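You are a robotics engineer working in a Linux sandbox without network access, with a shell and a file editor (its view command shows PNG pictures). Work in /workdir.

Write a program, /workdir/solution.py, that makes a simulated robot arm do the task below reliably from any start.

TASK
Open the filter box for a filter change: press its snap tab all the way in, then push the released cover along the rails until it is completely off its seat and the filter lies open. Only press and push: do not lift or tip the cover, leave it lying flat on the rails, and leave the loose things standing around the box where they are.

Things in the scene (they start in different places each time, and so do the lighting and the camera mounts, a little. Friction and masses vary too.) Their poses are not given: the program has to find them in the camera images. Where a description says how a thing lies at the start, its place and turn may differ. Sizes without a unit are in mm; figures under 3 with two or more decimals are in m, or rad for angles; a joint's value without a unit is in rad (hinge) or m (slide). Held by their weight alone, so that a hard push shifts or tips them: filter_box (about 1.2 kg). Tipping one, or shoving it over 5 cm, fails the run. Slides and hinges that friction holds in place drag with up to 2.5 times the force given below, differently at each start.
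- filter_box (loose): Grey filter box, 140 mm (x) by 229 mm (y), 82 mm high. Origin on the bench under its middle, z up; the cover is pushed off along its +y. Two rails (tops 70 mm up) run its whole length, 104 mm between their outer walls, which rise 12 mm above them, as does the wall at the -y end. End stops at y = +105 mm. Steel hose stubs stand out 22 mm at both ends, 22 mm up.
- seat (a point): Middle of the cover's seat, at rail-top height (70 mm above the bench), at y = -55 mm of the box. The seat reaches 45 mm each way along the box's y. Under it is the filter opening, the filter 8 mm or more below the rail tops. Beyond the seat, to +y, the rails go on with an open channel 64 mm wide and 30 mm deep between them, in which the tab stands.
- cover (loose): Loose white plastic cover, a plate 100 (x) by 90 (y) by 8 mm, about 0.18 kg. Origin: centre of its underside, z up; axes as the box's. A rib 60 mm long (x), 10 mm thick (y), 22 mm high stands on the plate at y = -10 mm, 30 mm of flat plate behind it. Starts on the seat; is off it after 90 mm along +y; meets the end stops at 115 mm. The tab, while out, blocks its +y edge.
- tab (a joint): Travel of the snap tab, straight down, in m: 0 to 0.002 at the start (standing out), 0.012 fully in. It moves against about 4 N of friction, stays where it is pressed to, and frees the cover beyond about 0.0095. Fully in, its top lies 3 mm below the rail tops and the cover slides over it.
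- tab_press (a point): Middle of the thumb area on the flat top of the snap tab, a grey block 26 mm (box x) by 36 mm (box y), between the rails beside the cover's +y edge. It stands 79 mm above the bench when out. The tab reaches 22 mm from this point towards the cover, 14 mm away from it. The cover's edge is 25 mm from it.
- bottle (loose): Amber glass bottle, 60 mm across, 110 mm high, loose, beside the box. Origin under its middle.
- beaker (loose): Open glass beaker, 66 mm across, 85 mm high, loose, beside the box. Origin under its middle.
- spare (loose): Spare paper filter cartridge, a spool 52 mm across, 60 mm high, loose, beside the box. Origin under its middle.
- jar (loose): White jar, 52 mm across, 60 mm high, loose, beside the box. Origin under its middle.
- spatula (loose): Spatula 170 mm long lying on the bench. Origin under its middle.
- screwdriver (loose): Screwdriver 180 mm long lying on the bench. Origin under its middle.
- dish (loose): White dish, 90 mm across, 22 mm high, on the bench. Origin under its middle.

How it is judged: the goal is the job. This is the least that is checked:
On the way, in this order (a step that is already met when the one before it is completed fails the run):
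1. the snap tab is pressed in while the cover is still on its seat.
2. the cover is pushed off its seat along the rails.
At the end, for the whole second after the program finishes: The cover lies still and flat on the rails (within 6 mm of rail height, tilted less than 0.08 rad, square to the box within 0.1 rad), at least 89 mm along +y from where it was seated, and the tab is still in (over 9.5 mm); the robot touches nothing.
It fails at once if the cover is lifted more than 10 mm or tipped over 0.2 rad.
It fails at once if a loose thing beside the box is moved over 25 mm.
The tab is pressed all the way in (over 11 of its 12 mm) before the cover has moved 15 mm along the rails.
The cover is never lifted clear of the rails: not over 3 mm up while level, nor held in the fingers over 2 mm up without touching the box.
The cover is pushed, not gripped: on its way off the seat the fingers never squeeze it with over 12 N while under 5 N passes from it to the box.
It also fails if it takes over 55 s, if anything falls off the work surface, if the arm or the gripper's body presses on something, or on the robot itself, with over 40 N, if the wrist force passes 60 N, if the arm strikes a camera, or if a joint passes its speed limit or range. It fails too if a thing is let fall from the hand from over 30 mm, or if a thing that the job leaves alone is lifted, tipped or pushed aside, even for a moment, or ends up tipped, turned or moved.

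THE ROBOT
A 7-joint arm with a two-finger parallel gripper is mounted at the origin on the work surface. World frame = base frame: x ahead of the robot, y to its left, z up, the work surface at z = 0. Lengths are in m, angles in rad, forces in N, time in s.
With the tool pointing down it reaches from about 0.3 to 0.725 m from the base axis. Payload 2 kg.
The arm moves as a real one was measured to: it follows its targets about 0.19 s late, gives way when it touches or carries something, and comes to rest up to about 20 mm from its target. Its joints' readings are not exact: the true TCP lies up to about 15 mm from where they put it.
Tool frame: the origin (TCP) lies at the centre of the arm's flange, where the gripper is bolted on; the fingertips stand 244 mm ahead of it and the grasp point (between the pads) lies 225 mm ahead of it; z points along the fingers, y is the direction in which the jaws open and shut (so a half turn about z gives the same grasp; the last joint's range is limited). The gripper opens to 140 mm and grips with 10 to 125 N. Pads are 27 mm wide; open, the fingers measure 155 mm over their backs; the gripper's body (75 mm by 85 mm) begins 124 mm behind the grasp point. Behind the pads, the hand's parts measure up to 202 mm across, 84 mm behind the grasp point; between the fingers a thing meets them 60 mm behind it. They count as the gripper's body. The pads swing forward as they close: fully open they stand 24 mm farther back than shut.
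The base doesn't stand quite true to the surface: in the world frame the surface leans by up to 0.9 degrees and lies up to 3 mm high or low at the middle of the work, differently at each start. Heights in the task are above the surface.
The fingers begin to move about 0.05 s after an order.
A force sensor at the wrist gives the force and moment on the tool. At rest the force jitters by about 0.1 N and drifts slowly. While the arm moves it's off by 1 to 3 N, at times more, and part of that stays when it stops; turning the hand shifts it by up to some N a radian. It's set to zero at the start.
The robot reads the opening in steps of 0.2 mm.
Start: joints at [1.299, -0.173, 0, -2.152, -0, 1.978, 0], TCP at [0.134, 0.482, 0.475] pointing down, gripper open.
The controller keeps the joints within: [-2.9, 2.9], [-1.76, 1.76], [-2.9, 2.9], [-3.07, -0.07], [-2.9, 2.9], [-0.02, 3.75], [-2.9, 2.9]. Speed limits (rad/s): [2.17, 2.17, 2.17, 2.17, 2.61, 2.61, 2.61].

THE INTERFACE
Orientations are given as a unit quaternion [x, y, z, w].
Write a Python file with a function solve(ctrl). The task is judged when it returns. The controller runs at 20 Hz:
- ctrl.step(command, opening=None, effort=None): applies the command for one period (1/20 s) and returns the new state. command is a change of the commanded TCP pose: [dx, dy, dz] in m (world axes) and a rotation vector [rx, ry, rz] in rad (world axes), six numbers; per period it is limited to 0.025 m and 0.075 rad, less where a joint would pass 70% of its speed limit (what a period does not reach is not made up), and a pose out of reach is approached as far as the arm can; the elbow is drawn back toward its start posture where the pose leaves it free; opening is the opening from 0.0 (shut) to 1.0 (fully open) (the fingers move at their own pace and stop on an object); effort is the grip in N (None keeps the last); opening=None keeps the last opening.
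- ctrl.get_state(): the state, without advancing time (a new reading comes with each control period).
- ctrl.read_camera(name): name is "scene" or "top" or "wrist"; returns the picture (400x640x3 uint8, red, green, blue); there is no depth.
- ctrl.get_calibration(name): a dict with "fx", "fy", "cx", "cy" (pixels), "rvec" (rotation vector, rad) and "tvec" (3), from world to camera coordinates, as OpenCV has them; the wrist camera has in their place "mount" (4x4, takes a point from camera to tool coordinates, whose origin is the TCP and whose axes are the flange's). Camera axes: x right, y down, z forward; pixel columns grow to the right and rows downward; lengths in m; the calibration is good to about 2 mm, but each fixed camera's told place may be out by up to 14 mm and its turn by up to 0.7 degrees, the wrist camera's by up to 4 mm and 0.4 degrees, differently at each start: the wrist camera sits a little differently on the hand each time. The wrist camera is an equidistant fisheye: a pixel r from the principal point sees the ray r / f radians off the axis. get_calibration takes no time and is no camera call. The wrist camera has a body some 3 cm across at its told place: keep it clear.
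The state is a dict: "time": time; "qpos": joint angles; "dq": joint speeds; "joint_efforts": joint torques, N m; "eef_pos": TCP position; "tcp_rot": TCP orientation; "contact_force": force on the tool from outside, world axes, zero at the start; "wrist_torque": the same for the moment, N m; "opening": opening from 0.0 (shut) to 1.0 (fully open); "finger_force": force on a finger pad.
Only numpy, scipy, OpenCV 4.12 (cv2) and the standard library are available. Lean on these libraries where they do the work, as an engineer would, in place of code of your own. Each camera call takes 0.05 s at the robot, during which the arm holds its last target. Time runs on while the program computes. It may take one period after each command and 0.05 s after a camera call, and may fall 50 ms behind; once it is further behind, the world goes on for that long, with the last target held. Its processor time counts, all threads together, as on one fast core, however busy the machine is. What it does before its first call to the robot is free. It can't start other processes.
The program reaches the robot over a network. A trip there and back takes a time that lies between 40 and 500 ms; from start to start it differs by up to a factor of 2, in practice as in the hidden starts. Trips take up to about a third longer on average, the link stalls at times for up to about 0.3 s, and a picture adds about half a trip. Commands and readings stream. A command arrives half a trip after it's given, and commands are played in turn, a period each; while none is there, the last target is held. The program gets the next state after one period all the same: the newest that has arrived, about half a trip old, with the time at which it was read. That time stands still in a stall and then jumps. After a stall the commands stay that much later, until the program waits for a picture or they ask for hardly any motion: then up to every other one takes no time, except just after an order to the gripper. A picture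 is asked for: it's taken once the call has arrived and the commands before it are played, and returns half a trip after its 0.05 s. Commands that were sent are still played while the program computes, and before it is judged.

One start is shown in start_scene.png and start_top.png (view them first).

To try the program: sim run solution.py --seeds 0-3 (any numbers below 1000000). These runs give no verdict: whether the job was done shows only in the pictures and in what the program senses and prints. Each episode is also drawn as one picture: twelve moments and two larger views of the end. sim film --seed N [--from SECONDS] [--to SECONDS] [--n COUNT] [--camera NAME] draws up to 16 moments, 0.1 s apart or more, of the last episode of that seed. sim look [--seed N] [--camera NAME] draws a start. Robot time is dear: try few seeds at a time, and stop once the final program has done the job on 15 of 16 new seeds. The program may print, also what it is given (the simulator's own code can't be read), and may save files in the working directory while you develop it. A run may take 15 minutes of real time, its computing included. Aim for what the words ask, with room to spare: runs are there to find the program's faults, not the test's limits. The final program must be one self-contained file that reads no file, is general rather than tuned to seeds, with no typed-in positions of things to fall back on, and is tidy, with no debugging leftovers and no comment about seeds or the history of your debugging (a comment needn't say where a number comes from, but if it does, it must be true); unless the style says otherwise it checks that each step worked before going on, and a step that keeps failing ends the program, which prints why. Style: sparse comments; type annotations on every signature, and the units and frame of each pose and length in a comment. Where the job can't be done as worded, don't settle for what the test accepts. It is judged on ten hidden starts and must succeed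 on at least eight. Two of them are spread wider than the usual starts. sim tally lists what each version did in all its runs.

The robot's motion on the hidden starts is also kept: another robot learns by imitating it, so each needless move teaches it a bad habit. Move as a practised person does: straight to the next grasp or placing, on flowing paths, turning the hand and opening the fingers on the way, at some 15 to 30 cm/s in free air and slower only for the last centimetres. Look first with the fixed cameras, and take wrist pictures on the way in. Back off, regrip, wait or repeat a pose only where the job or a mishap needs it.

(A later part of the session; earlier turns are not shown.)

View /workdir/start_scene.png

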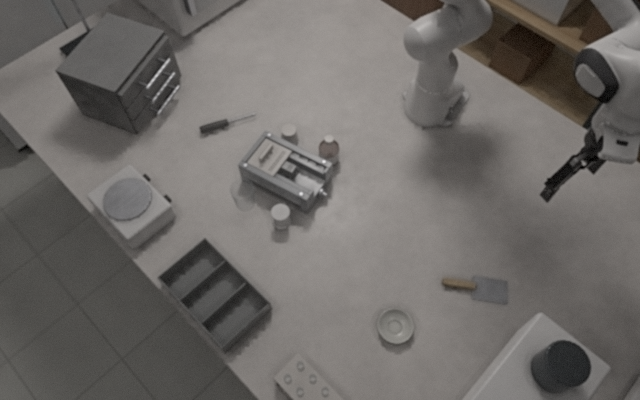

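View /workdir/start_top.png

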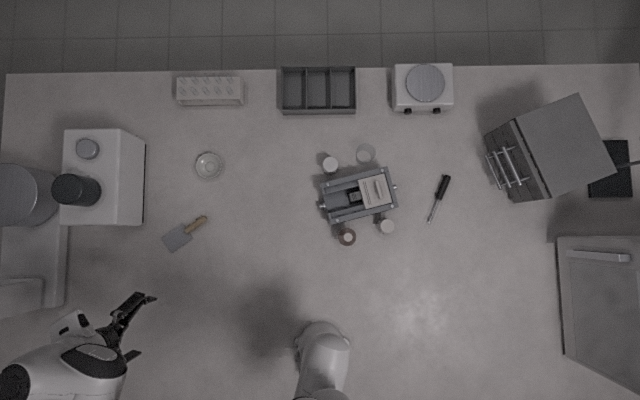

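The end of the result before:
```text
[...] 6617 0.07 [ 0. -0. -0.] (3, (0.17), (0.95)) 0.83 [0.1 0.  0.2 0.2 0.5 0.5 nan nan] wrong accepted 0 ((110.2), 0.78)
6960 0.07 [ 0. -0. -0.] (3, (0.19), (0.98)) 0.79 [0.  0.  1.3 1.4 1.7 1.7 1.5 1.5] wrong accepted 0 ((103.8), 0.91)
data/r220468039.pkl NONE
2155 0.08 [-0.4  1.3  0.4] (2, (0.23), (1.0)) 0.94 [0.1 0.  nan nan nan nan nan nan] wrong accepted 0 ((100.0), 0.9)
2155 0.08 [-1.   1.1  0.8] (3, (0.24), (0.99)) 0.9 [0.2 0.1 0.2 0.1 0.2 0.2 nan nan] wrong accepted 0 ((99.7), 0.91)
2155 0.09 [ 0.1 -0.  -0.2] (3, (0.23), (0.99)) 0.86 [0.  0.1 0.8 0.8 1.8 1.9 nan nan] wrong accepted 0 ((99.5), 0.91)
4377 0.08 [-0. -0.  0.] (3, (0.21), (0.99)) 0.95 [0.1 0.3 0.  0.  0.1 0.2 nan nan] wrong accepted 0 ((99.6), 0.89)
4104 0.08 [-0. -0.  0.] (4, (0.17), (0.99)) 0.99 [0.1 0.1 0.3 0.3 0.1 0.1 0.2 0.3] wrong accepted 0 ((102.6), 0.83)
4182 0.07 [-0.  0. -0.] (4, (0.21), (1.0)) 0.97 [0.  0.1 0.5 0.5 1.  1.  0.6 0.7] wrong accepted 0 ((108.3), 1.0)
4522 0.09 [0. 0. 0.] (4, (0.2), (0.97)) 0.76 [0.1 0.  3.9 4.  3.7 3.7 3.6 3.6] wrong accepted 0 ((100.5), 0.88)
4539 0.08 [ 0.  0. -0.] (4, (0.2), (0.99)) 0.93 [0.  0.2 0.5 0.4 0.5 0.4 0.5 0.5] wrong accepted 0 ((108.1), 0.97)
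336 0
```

```bash
cd /workdir; md5sum solution.py; sim run solution.py --seeds 2000-2007 | grep -v drawn
```

```text
ee1ae33dfc5dd784936d27251dc62d43  solution.py
seed 2000: ran (11.95 s, 0.38 s of it while the program computed)
  peaks (forces smoothed over 0.04 s; joint_speed as a share of its limit): {'wrist_N': 18.55, 'joint_speed': 0.2}
  printed:
    pressed with 15.3 N, the tip 66.0 mm above the bench
    the cover lies 100.6 mm along the rails
    done: the tab is in and the filter lies open
seed 2001: ran (12.43 s, 0.38 s of it while the program computed)
  peaks (forces smoothed over 0.04 s; joint_speed as a share of its limit): {'wrist_N': 18.76, 'joint_speed': 0.21}
  printed:
    pressed with 15.3 N, the tip 66.7 mm above the bench
    the cover lies 97.0 mm along the rails
    done: the tab is in and the filter lies open
seed 2002: ran (11.76 s, 0.38 s of it while the program computed)
  peaks (forces smoothed over 0.04 s; joint_speed as a share of its limit): {'wrist_N': 17.18, 'joint_speed': 0.19}
  printed:
    pressed with 15.1 N, the tip 67.6 mm above the bench
    the cover lies 101.0 mm along the rails
    done: the tab is in and the filter lies open
seed 2003: ran (12.02 s, 0.42 s of it while the program computed)
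  peaks (forces smoothed over 0.04 s; joint_speed as a share of its limit): {'wrist_N': 21.89, 'joint_speed': 0.17}
  printed:
    pressed with 15.1 N, the tip 70.7 mm above the bench
    the cover lies 101.3 mm along the rails
    done: the tab is in and the filter lies open
seed 2004: ran (12.17 s, 0.55 s of it while the program computed)
  peaks (forces smoothed over 0.04 s; joint_speed as a share of its limit): {'wrist_N': 19.03, 'joint_speed': 0.21}
  printed:
    pressed with 15.0 N, the tip 69.5 mm above the bench
    the cover lies 98.9 mm along the rails
    done: the tab is in and the filter lies open
seed 2005: ran (12.54 s, 0.55 s of it while the program computed)
  peaks (forces smoothed over 0.04 s; joint_speed as a share of its limit): {'wrist_N': 19.46, 'joint_speed': 0.19}
  printed:
    pressed with 15.7 N, the tip 64.5 mm above the bench
    the cover lies 105.1 mm along the rails
    done: the tab is in and the filter lies open
seed 2006: ran (12.15 s, 0.53 s of it while the program computed)
  peaks (forces smoothed over 0.04 s; joint_speed as a share of its limit): {'wrist_N': 18.43, 'joint_speed': 0.19}
  printed:
    pressed with 15.4 N, the tip 65.7 mm above the bench
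    the cover lies 101.2 mm along the rails
    done: the tab is in and the filter lies open
seed 2007: ran (12.5 s, 0.44 s of it while the program computed)
  peaks (forces smoothed over 0.04 s; joint_speed as a share of its limit): {'wrist_N': 20.27, 'joint_speed': 0.21}
  printed:
    pressed with 17.6 N, the tip 66.3 mm above the bench
    the cover lies 105.2 mm along the rails
    done: the tab is in and the filter lies open
8 run
```

```bash
cd /workdir; sim run solution.py --seeds 2008-2015 | grep -v drawn; python3 - <<'E'
import cv2,glob,numpy as np,os
T=[]
for s in range(2000,2016):
    im=cv2.imread(max(glob.glob(f'pics/film_*_{s}.png'),key=os.path.getmtime))
    a=im[760:980,150:420];f=np.vstack([im[30:200,70:220],im[480:650,970:1120]]);f=np.hstack([im[30:200,60:230],im[480:650,960:1130]])
    t=np.vstack([cv2.resize(a,(440,358)),cv2.resize(f,(440,220))]);cv2.putText(t,str(s),(4,20),0,.7,(0,255,255),2);T.append(t)
for k,n in((0,'z.png'),(8,'y.png')):cv2.imwrite(n,np.vstack([np.hstack(T[k:k+4]),np.hstack(T[k+4:k+8])]))
E
sim tally
```

View /workdir/z.png

View /workdir/y.png

```text
seed 2008: ran (12.97 s, 0.44 s of it while the program computed)
  peaks (forces smoothed over 0.04 s; joint_speed as a share of its limit): {'wrist_N': 19.6, 'joint_speed': 0.23}
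  printed:
    pressed with 15.9 N, the tip 66.3 mm above the bench
    the cover lies 107.9 mm along the rails
    done: the tab is in and the filter lies open
seed 2009: ran (13.27 s, 0.45 s of it while the program computed)
  peaks (forces smoothed over 0.04 s; joint_speed as a share of its limit): {'wrist_N': 21.64, 'joint_speed': 0.24}
  printed:
    pressed with 15.4 N, the tip 60.4 mm above the bench
    the cover lies 106.2 mm along the rails
    done: the tab is in and the filter lies open
seed 2010: ran (12.26 s, 0.43 s of it while the program computed)
  peaks (forces smoothed over 0.04 s; joint_speed as a share of its limit): {'wrist_N': 19.6, 'joint_speed': 0.21}
  printed:
    pressed with 15.1 N, the tip 68.2 mm above the bench
    the cover lies 107.6 mm along the rails
    done: the tab is in and the filter lies open
seed 2011: ran (12.69 s, 0.43 s of it while the program computed)
  peaks (forces smoothed over 0.04 s; joint_speed as a share of its limit): {'wrist_N': 19.49, 'joint_speed': 0.26}
  printed:
    pressed with 15.2 N, the tip 67.8 mm above the bench
    the cover lies 103.5 mm along the rails
    done: the tab is in and the filter lies open
seed 2012: ran (13.23 s, 0.38 s of it while the program computed)
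  peaks (forces smoothed over 0.04 s; joint_speed as a share of its limit): {'wrist_N': 20.68, 'joint_speed': 0.26}
  printed:
    pressed with 15.9 N, the tip 65.6 mm above the bench
    the cover lies 100.6 mm along the rails
    done: the tab is in and the filter lies open
seed 2013: ran (13.39 s, 0.49 s of it while the program computed)
  peaks (forces smoothed over 0.04 s; joint_speed as a share of its limit): {'wrist_N': 19.59, 'joint_speed': 0.23}
  printed:
    pressed with 15.1 N, the tip 68.3 mm above the bench
    the cover lies 109.5 mm along the rails
    done: the tab is in and the filter lies open
seed 2014: ran (11.67 s, 0.41 s of it while the program computed)
  peaks (forces smoothed over 0.04 s; joint_speed as a share of its limit): {'wrist_N': 19.87, 'joint_speed': 0.19}
  printed:
    pressed with 16.8 N, the tip 72.5 mm above the bench
    the cover lies 105.8 mm along the rails
    done: the tab is in and the filter lies open
seed 2015: ran (12.92 s, 0.39 s of it while the program computed)
  peaks (forces smoothed over 0.04 s; joint_speed as a share of its limit): {'wrist_N': 21.3, 'joint_speed': 0.21}
  printed:
    pressed with 15.3 N, the tip 65.8 mm above the bench
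    the cover lies 99.5 mm along the rails
    done: the tab is in and the filter lies open
8 run
versions 1-3: 5 runs
version 4, dev.py: 4 runs, on seeds 1-4; peak wrist force 20 N, highest fall 0 mm, largest shift of a thing to be left alone 0 mm
version 5, dev.py: 4 runs, on seeds 5-8; peak wrist force 21 N, highest fall 0 mm, largest shift of a thing to be left alone 0 mm
version 6, devf1.py: 1 runs, on seeds 9; peak wrist force 4 N, highest fall 0 mm, largest shift of a thing to be left alone 0 mm
version 7, devf2.py: 1 runs, on seeds 10; peak wrist force 29 N, highest fall 0 mm, largest shift of a thing to be left alone 0 mm
version 8, devf2.py: 1 runs, on seeds 10; peak wrist force 29 N, highest fall 0 mm, largest shift of a thing to be left alone 0 mm
version 9, dev.py: 4 runs, on seeds 11-14; peak wrist force 22 N, highest fall 0 mm, largest shift of a thing to be left alone 0 mm
version 10, solution.py: 8 runs, on seeds 100-107; peak wrist force 23 N, highest fall 0 mm, largest shift of a thing to be left alone 0 mm
version 11, probe3.py: 1 runs, on seeds 101; peak wrist force 0 N, highest fall 0 mm, largest shift of a thing to be left alone 0 mm
version 12, solution.py: 9 runs, on seeds 101,1000-1007; peak wrist force 22 N, highest fall 0 mm, largest shift of a thing to be left alone 0 mm
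version 13, dev.py: 1 runs, on seeds 1005; peak wrist force 20 N, highest fall 0 mm, largest shift of a thing to be left alone 0 mm
version 14, dev.py: 5 runs, on seeds 20-23,1005; peak wrist force 23 N, highest fall 0 mm, largest shift of a thing to be left alone 0 mm
version 15, solution.py as it stands: 16 runs, on seeds 2000-2015; peak wrist force 22 N, highest fall 0 mm, largest shift of a thing to be left alone 0 mm
```

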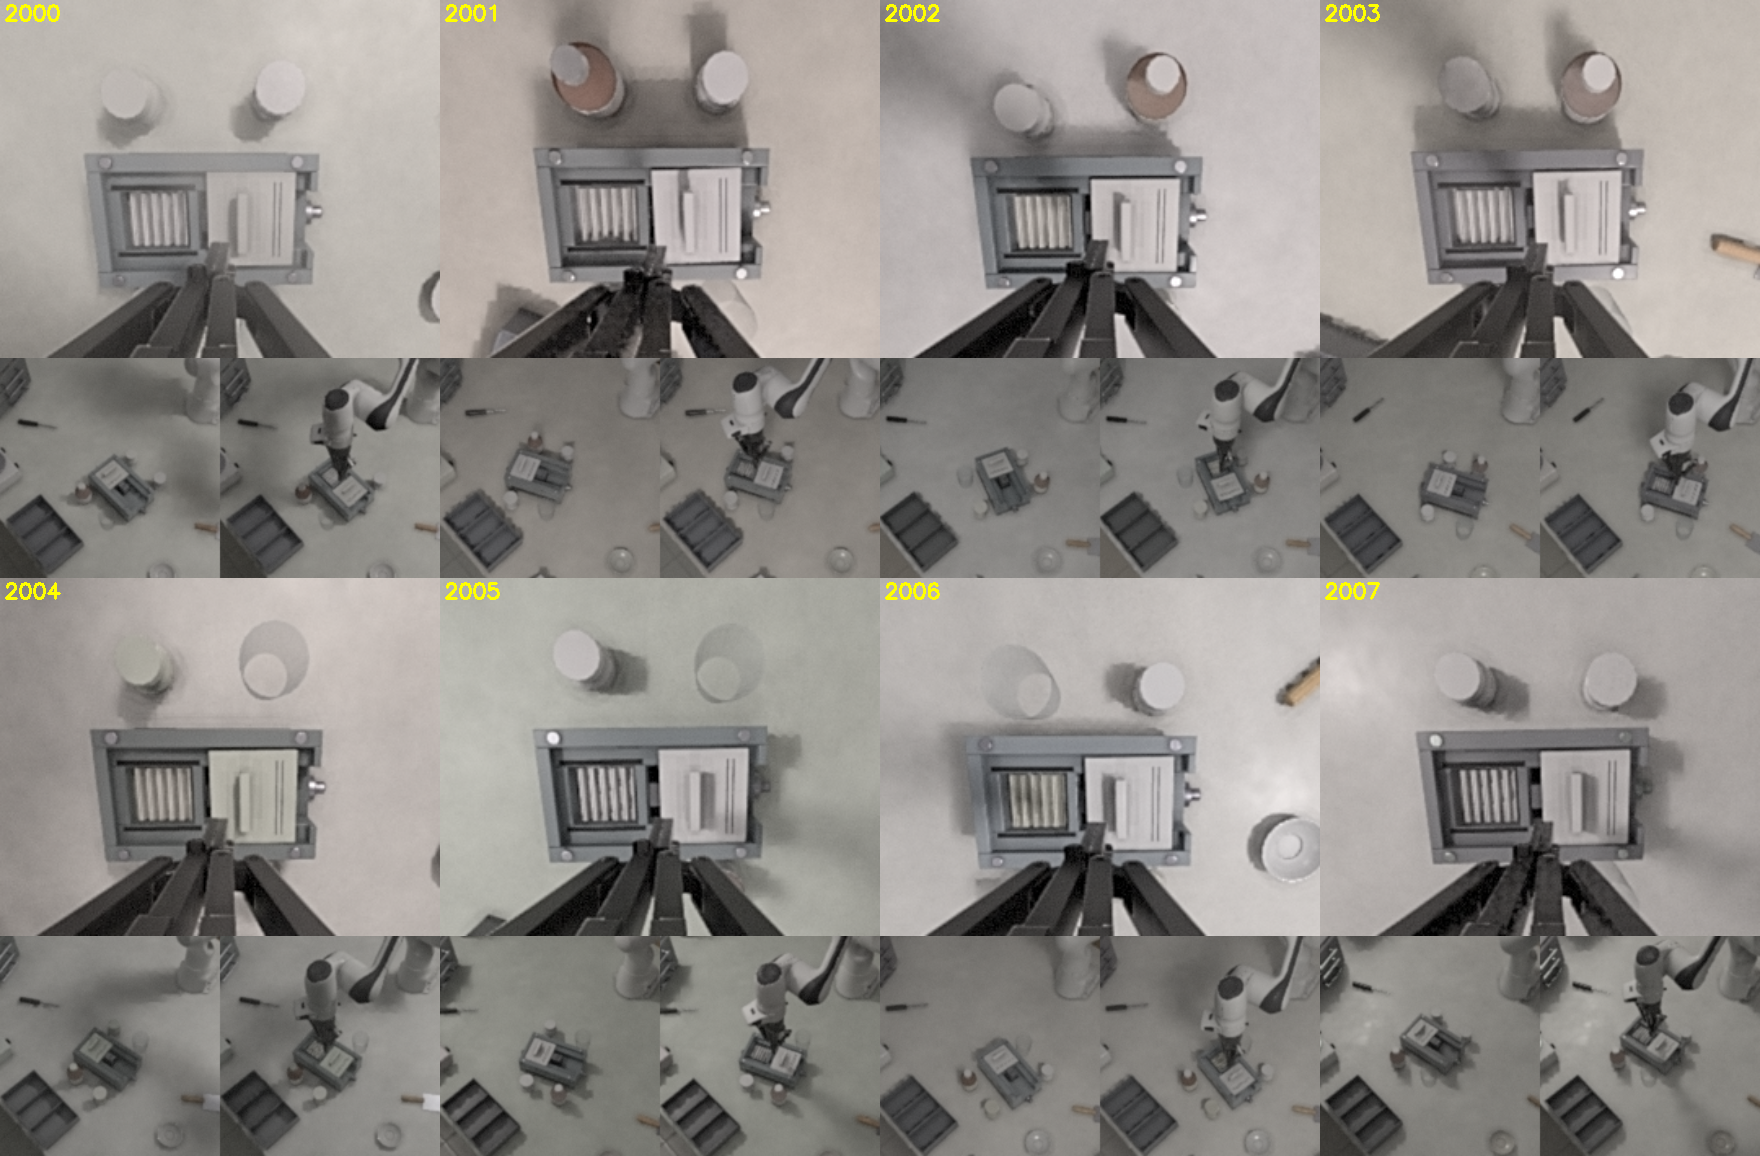

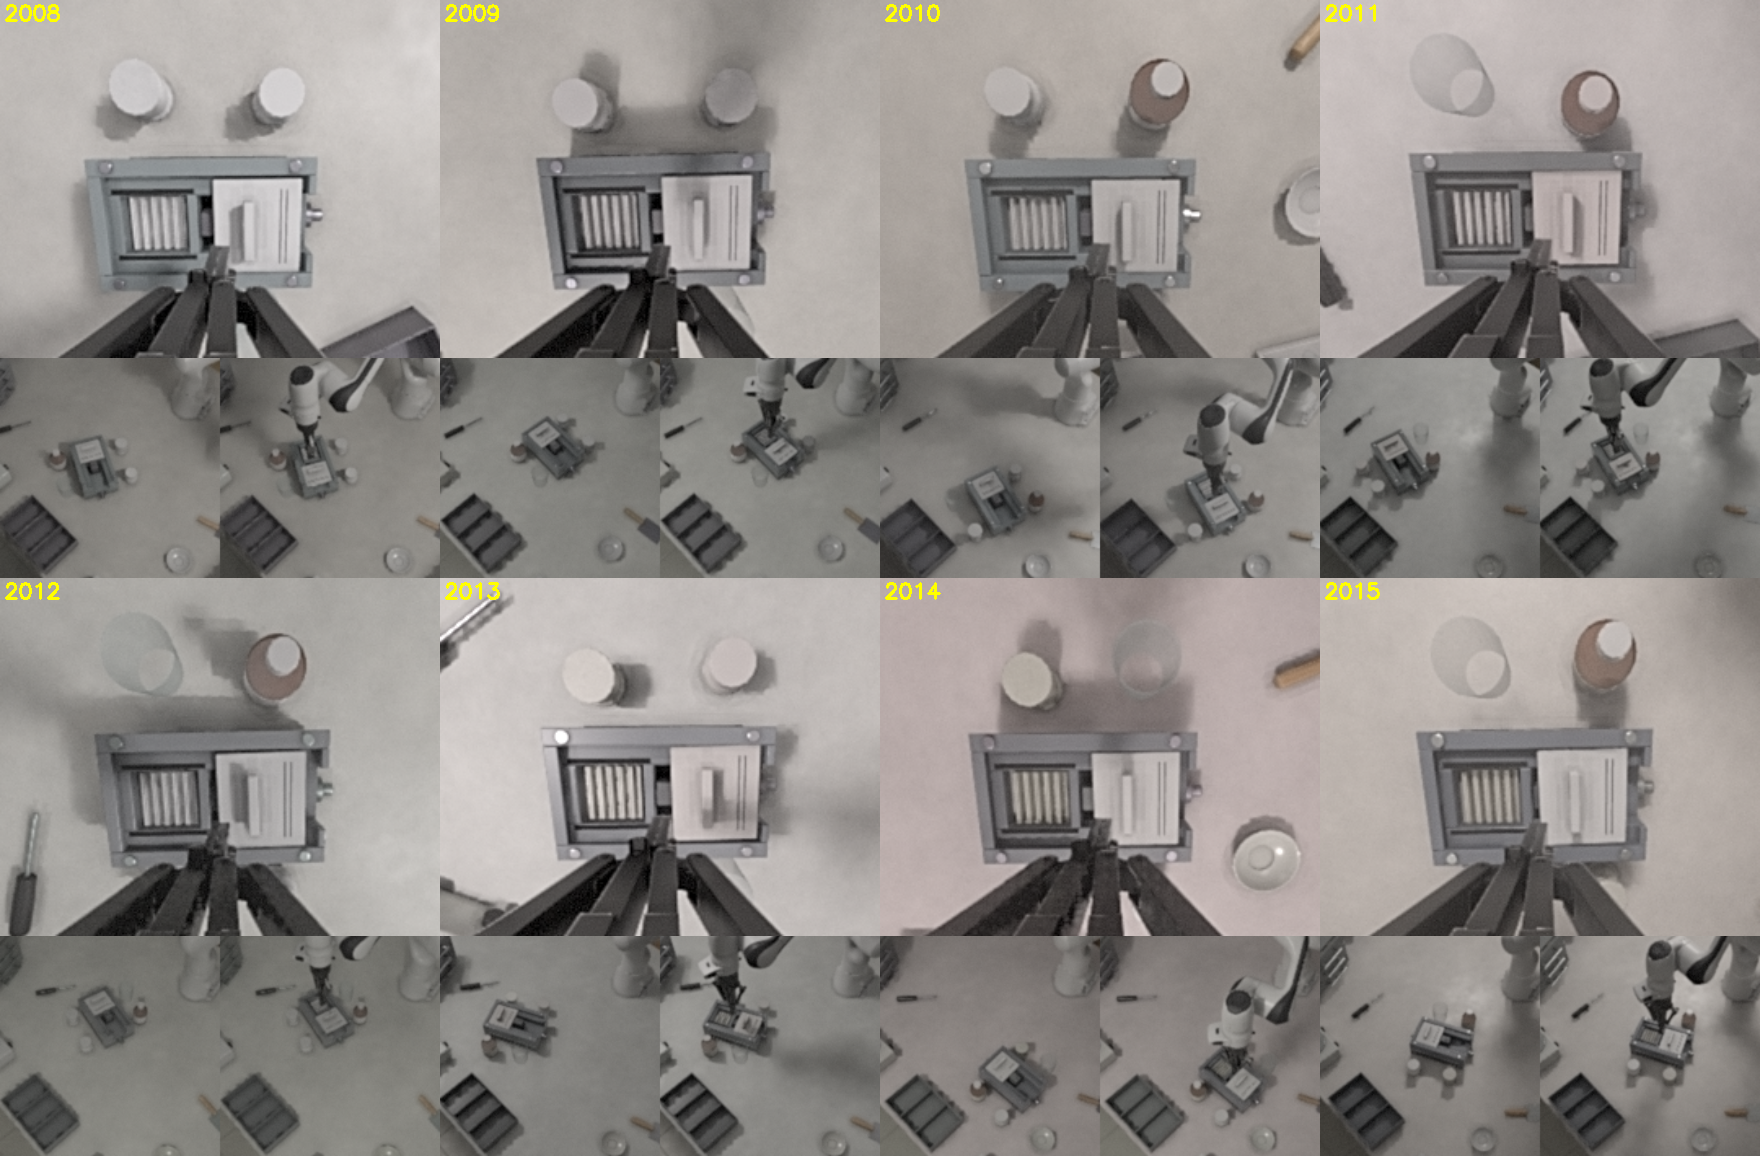

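```bash
cd /workdir; for s in 2014 2009; do f=$(sim film --seed $s --from $([ $s = 2014 ] && echo 4.0 || echo 5.4) --to $([ $s = 2014 ] && echo 6.1 || echo 7.5) --n 4 --camera wrist | sed 's/picture: //'); cp $f data/f$s.png; done; python3 -c "
import cv2,numpy as np
a=[cv2.imread(f'data/f{s}.png') for s in(2014,2009)];print(a[0].shape)
cv2.imwrite('z.png',cv2.resize(np.vstack(a),None,fx=1.6,fy=1.6,interpolation=cv2.INTER_CUBIC))"
```

View /workdir/z.png

```text
(900, 1200, 3)
```

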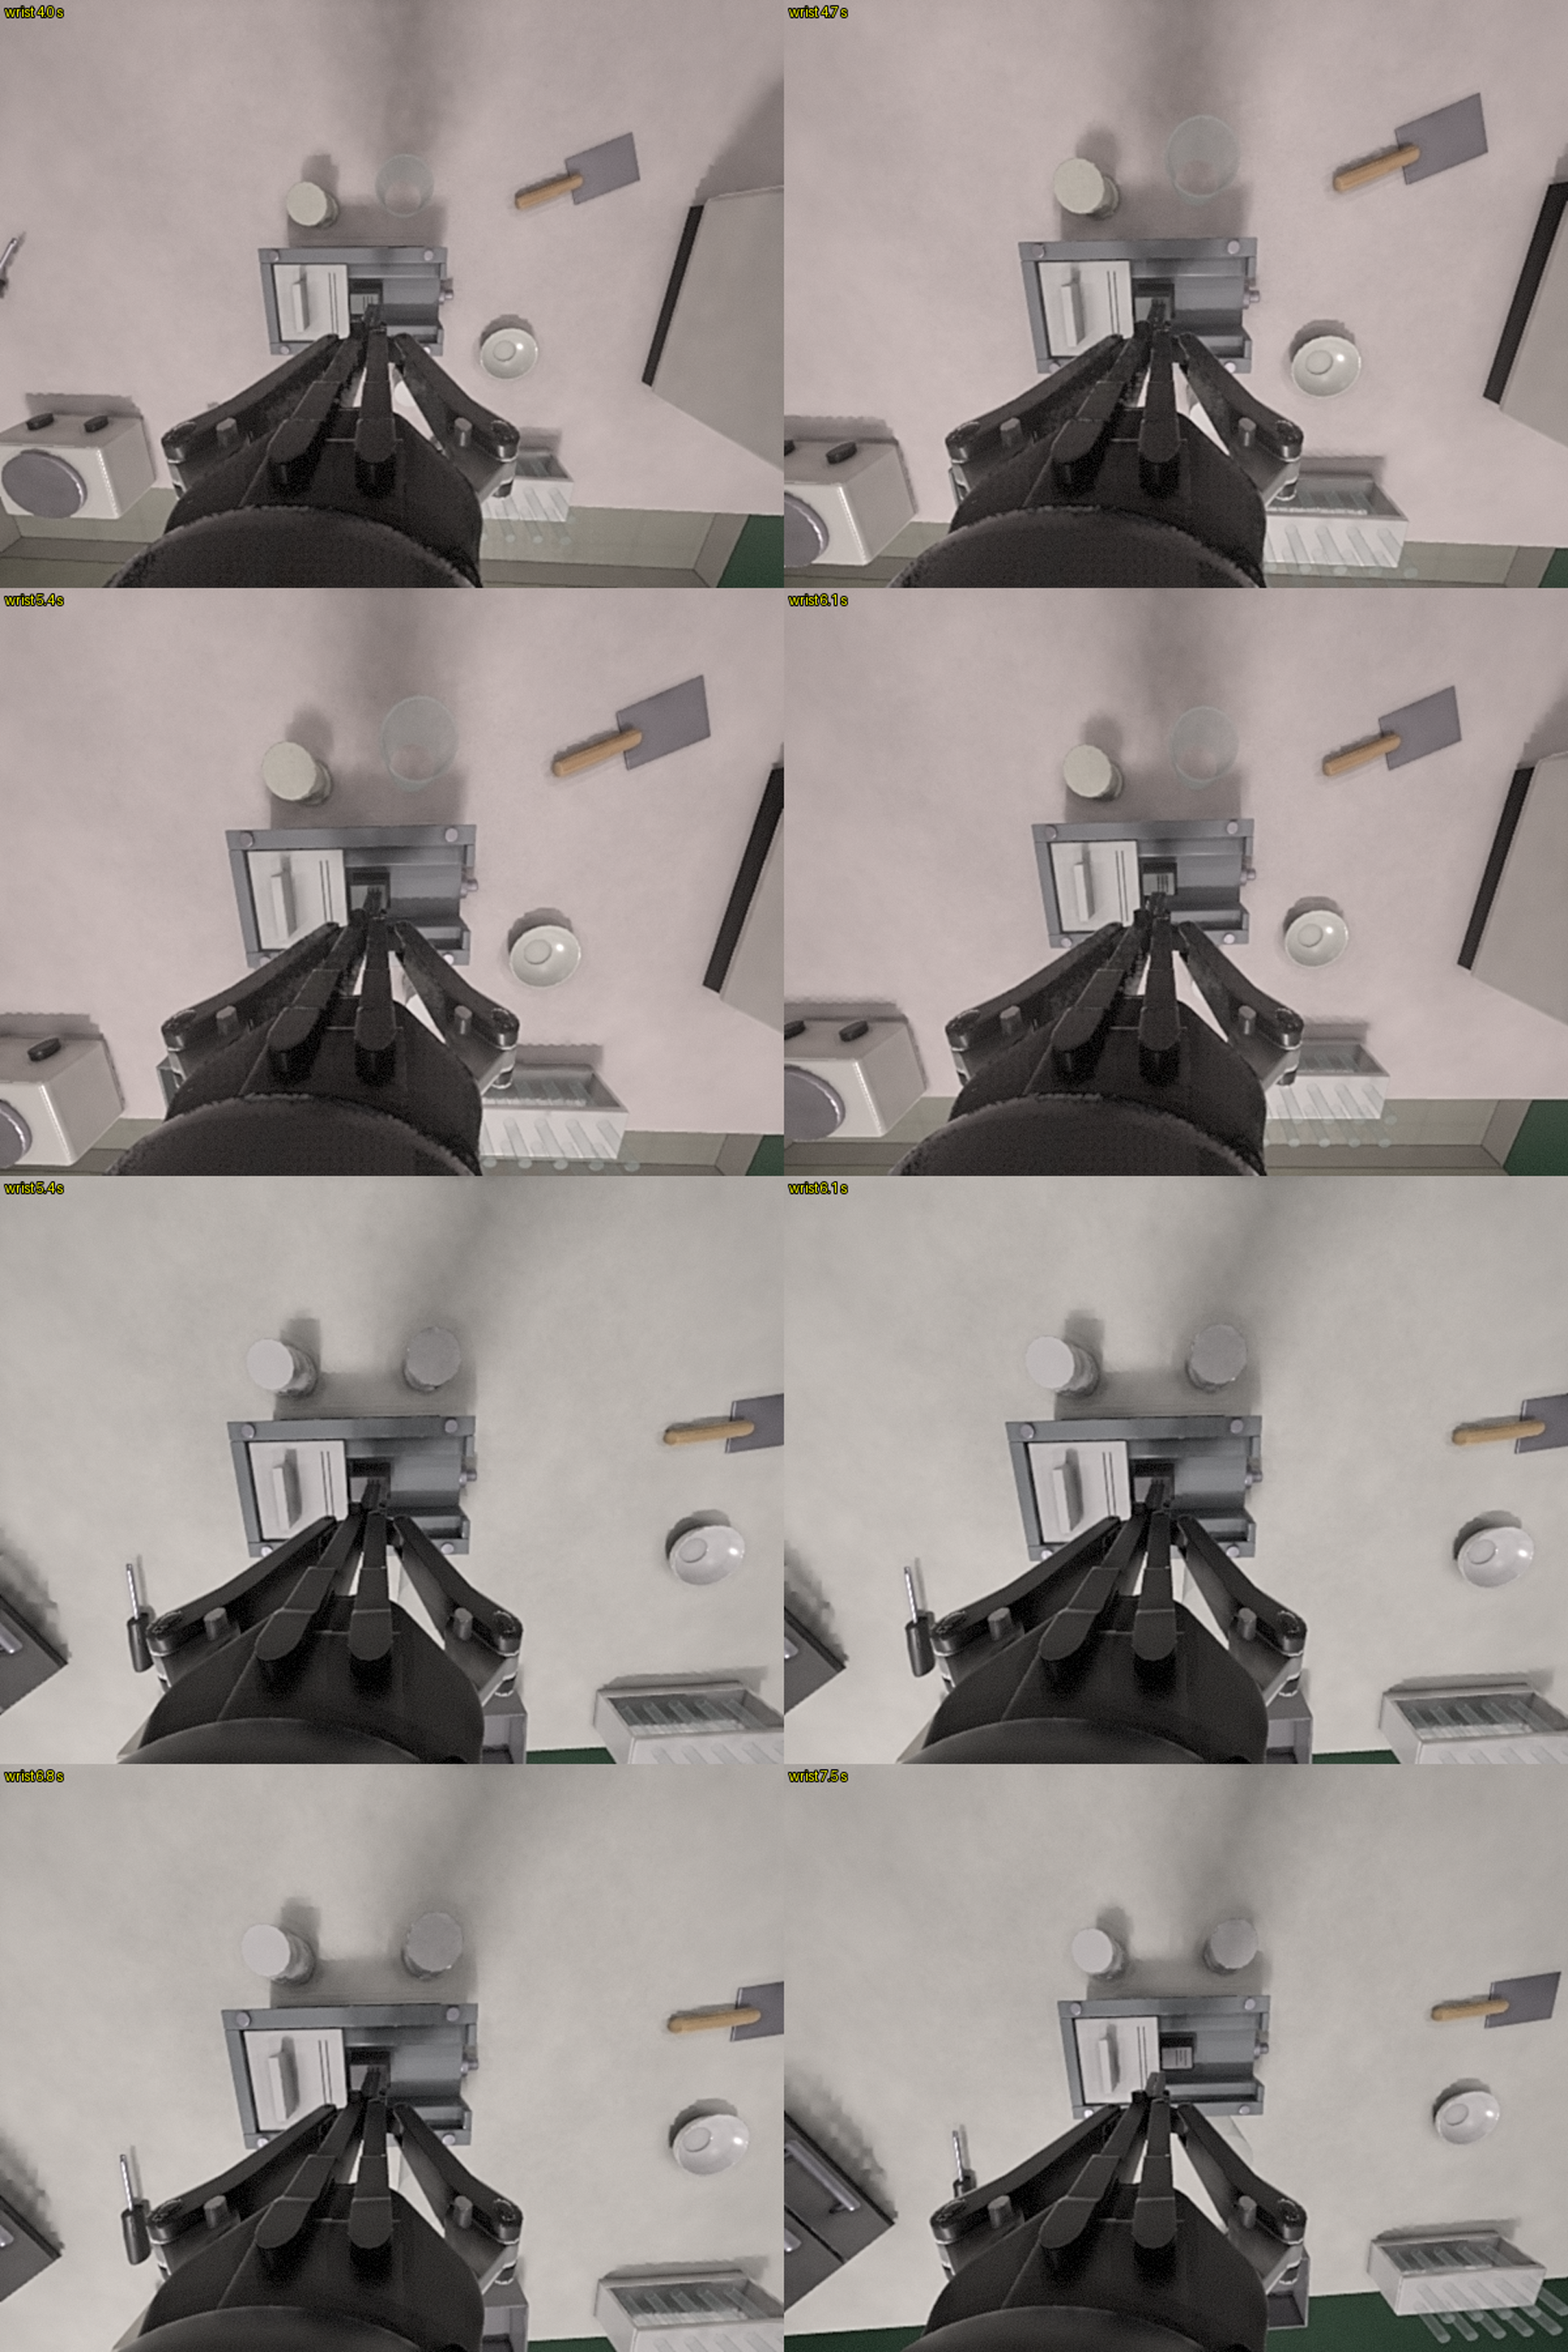

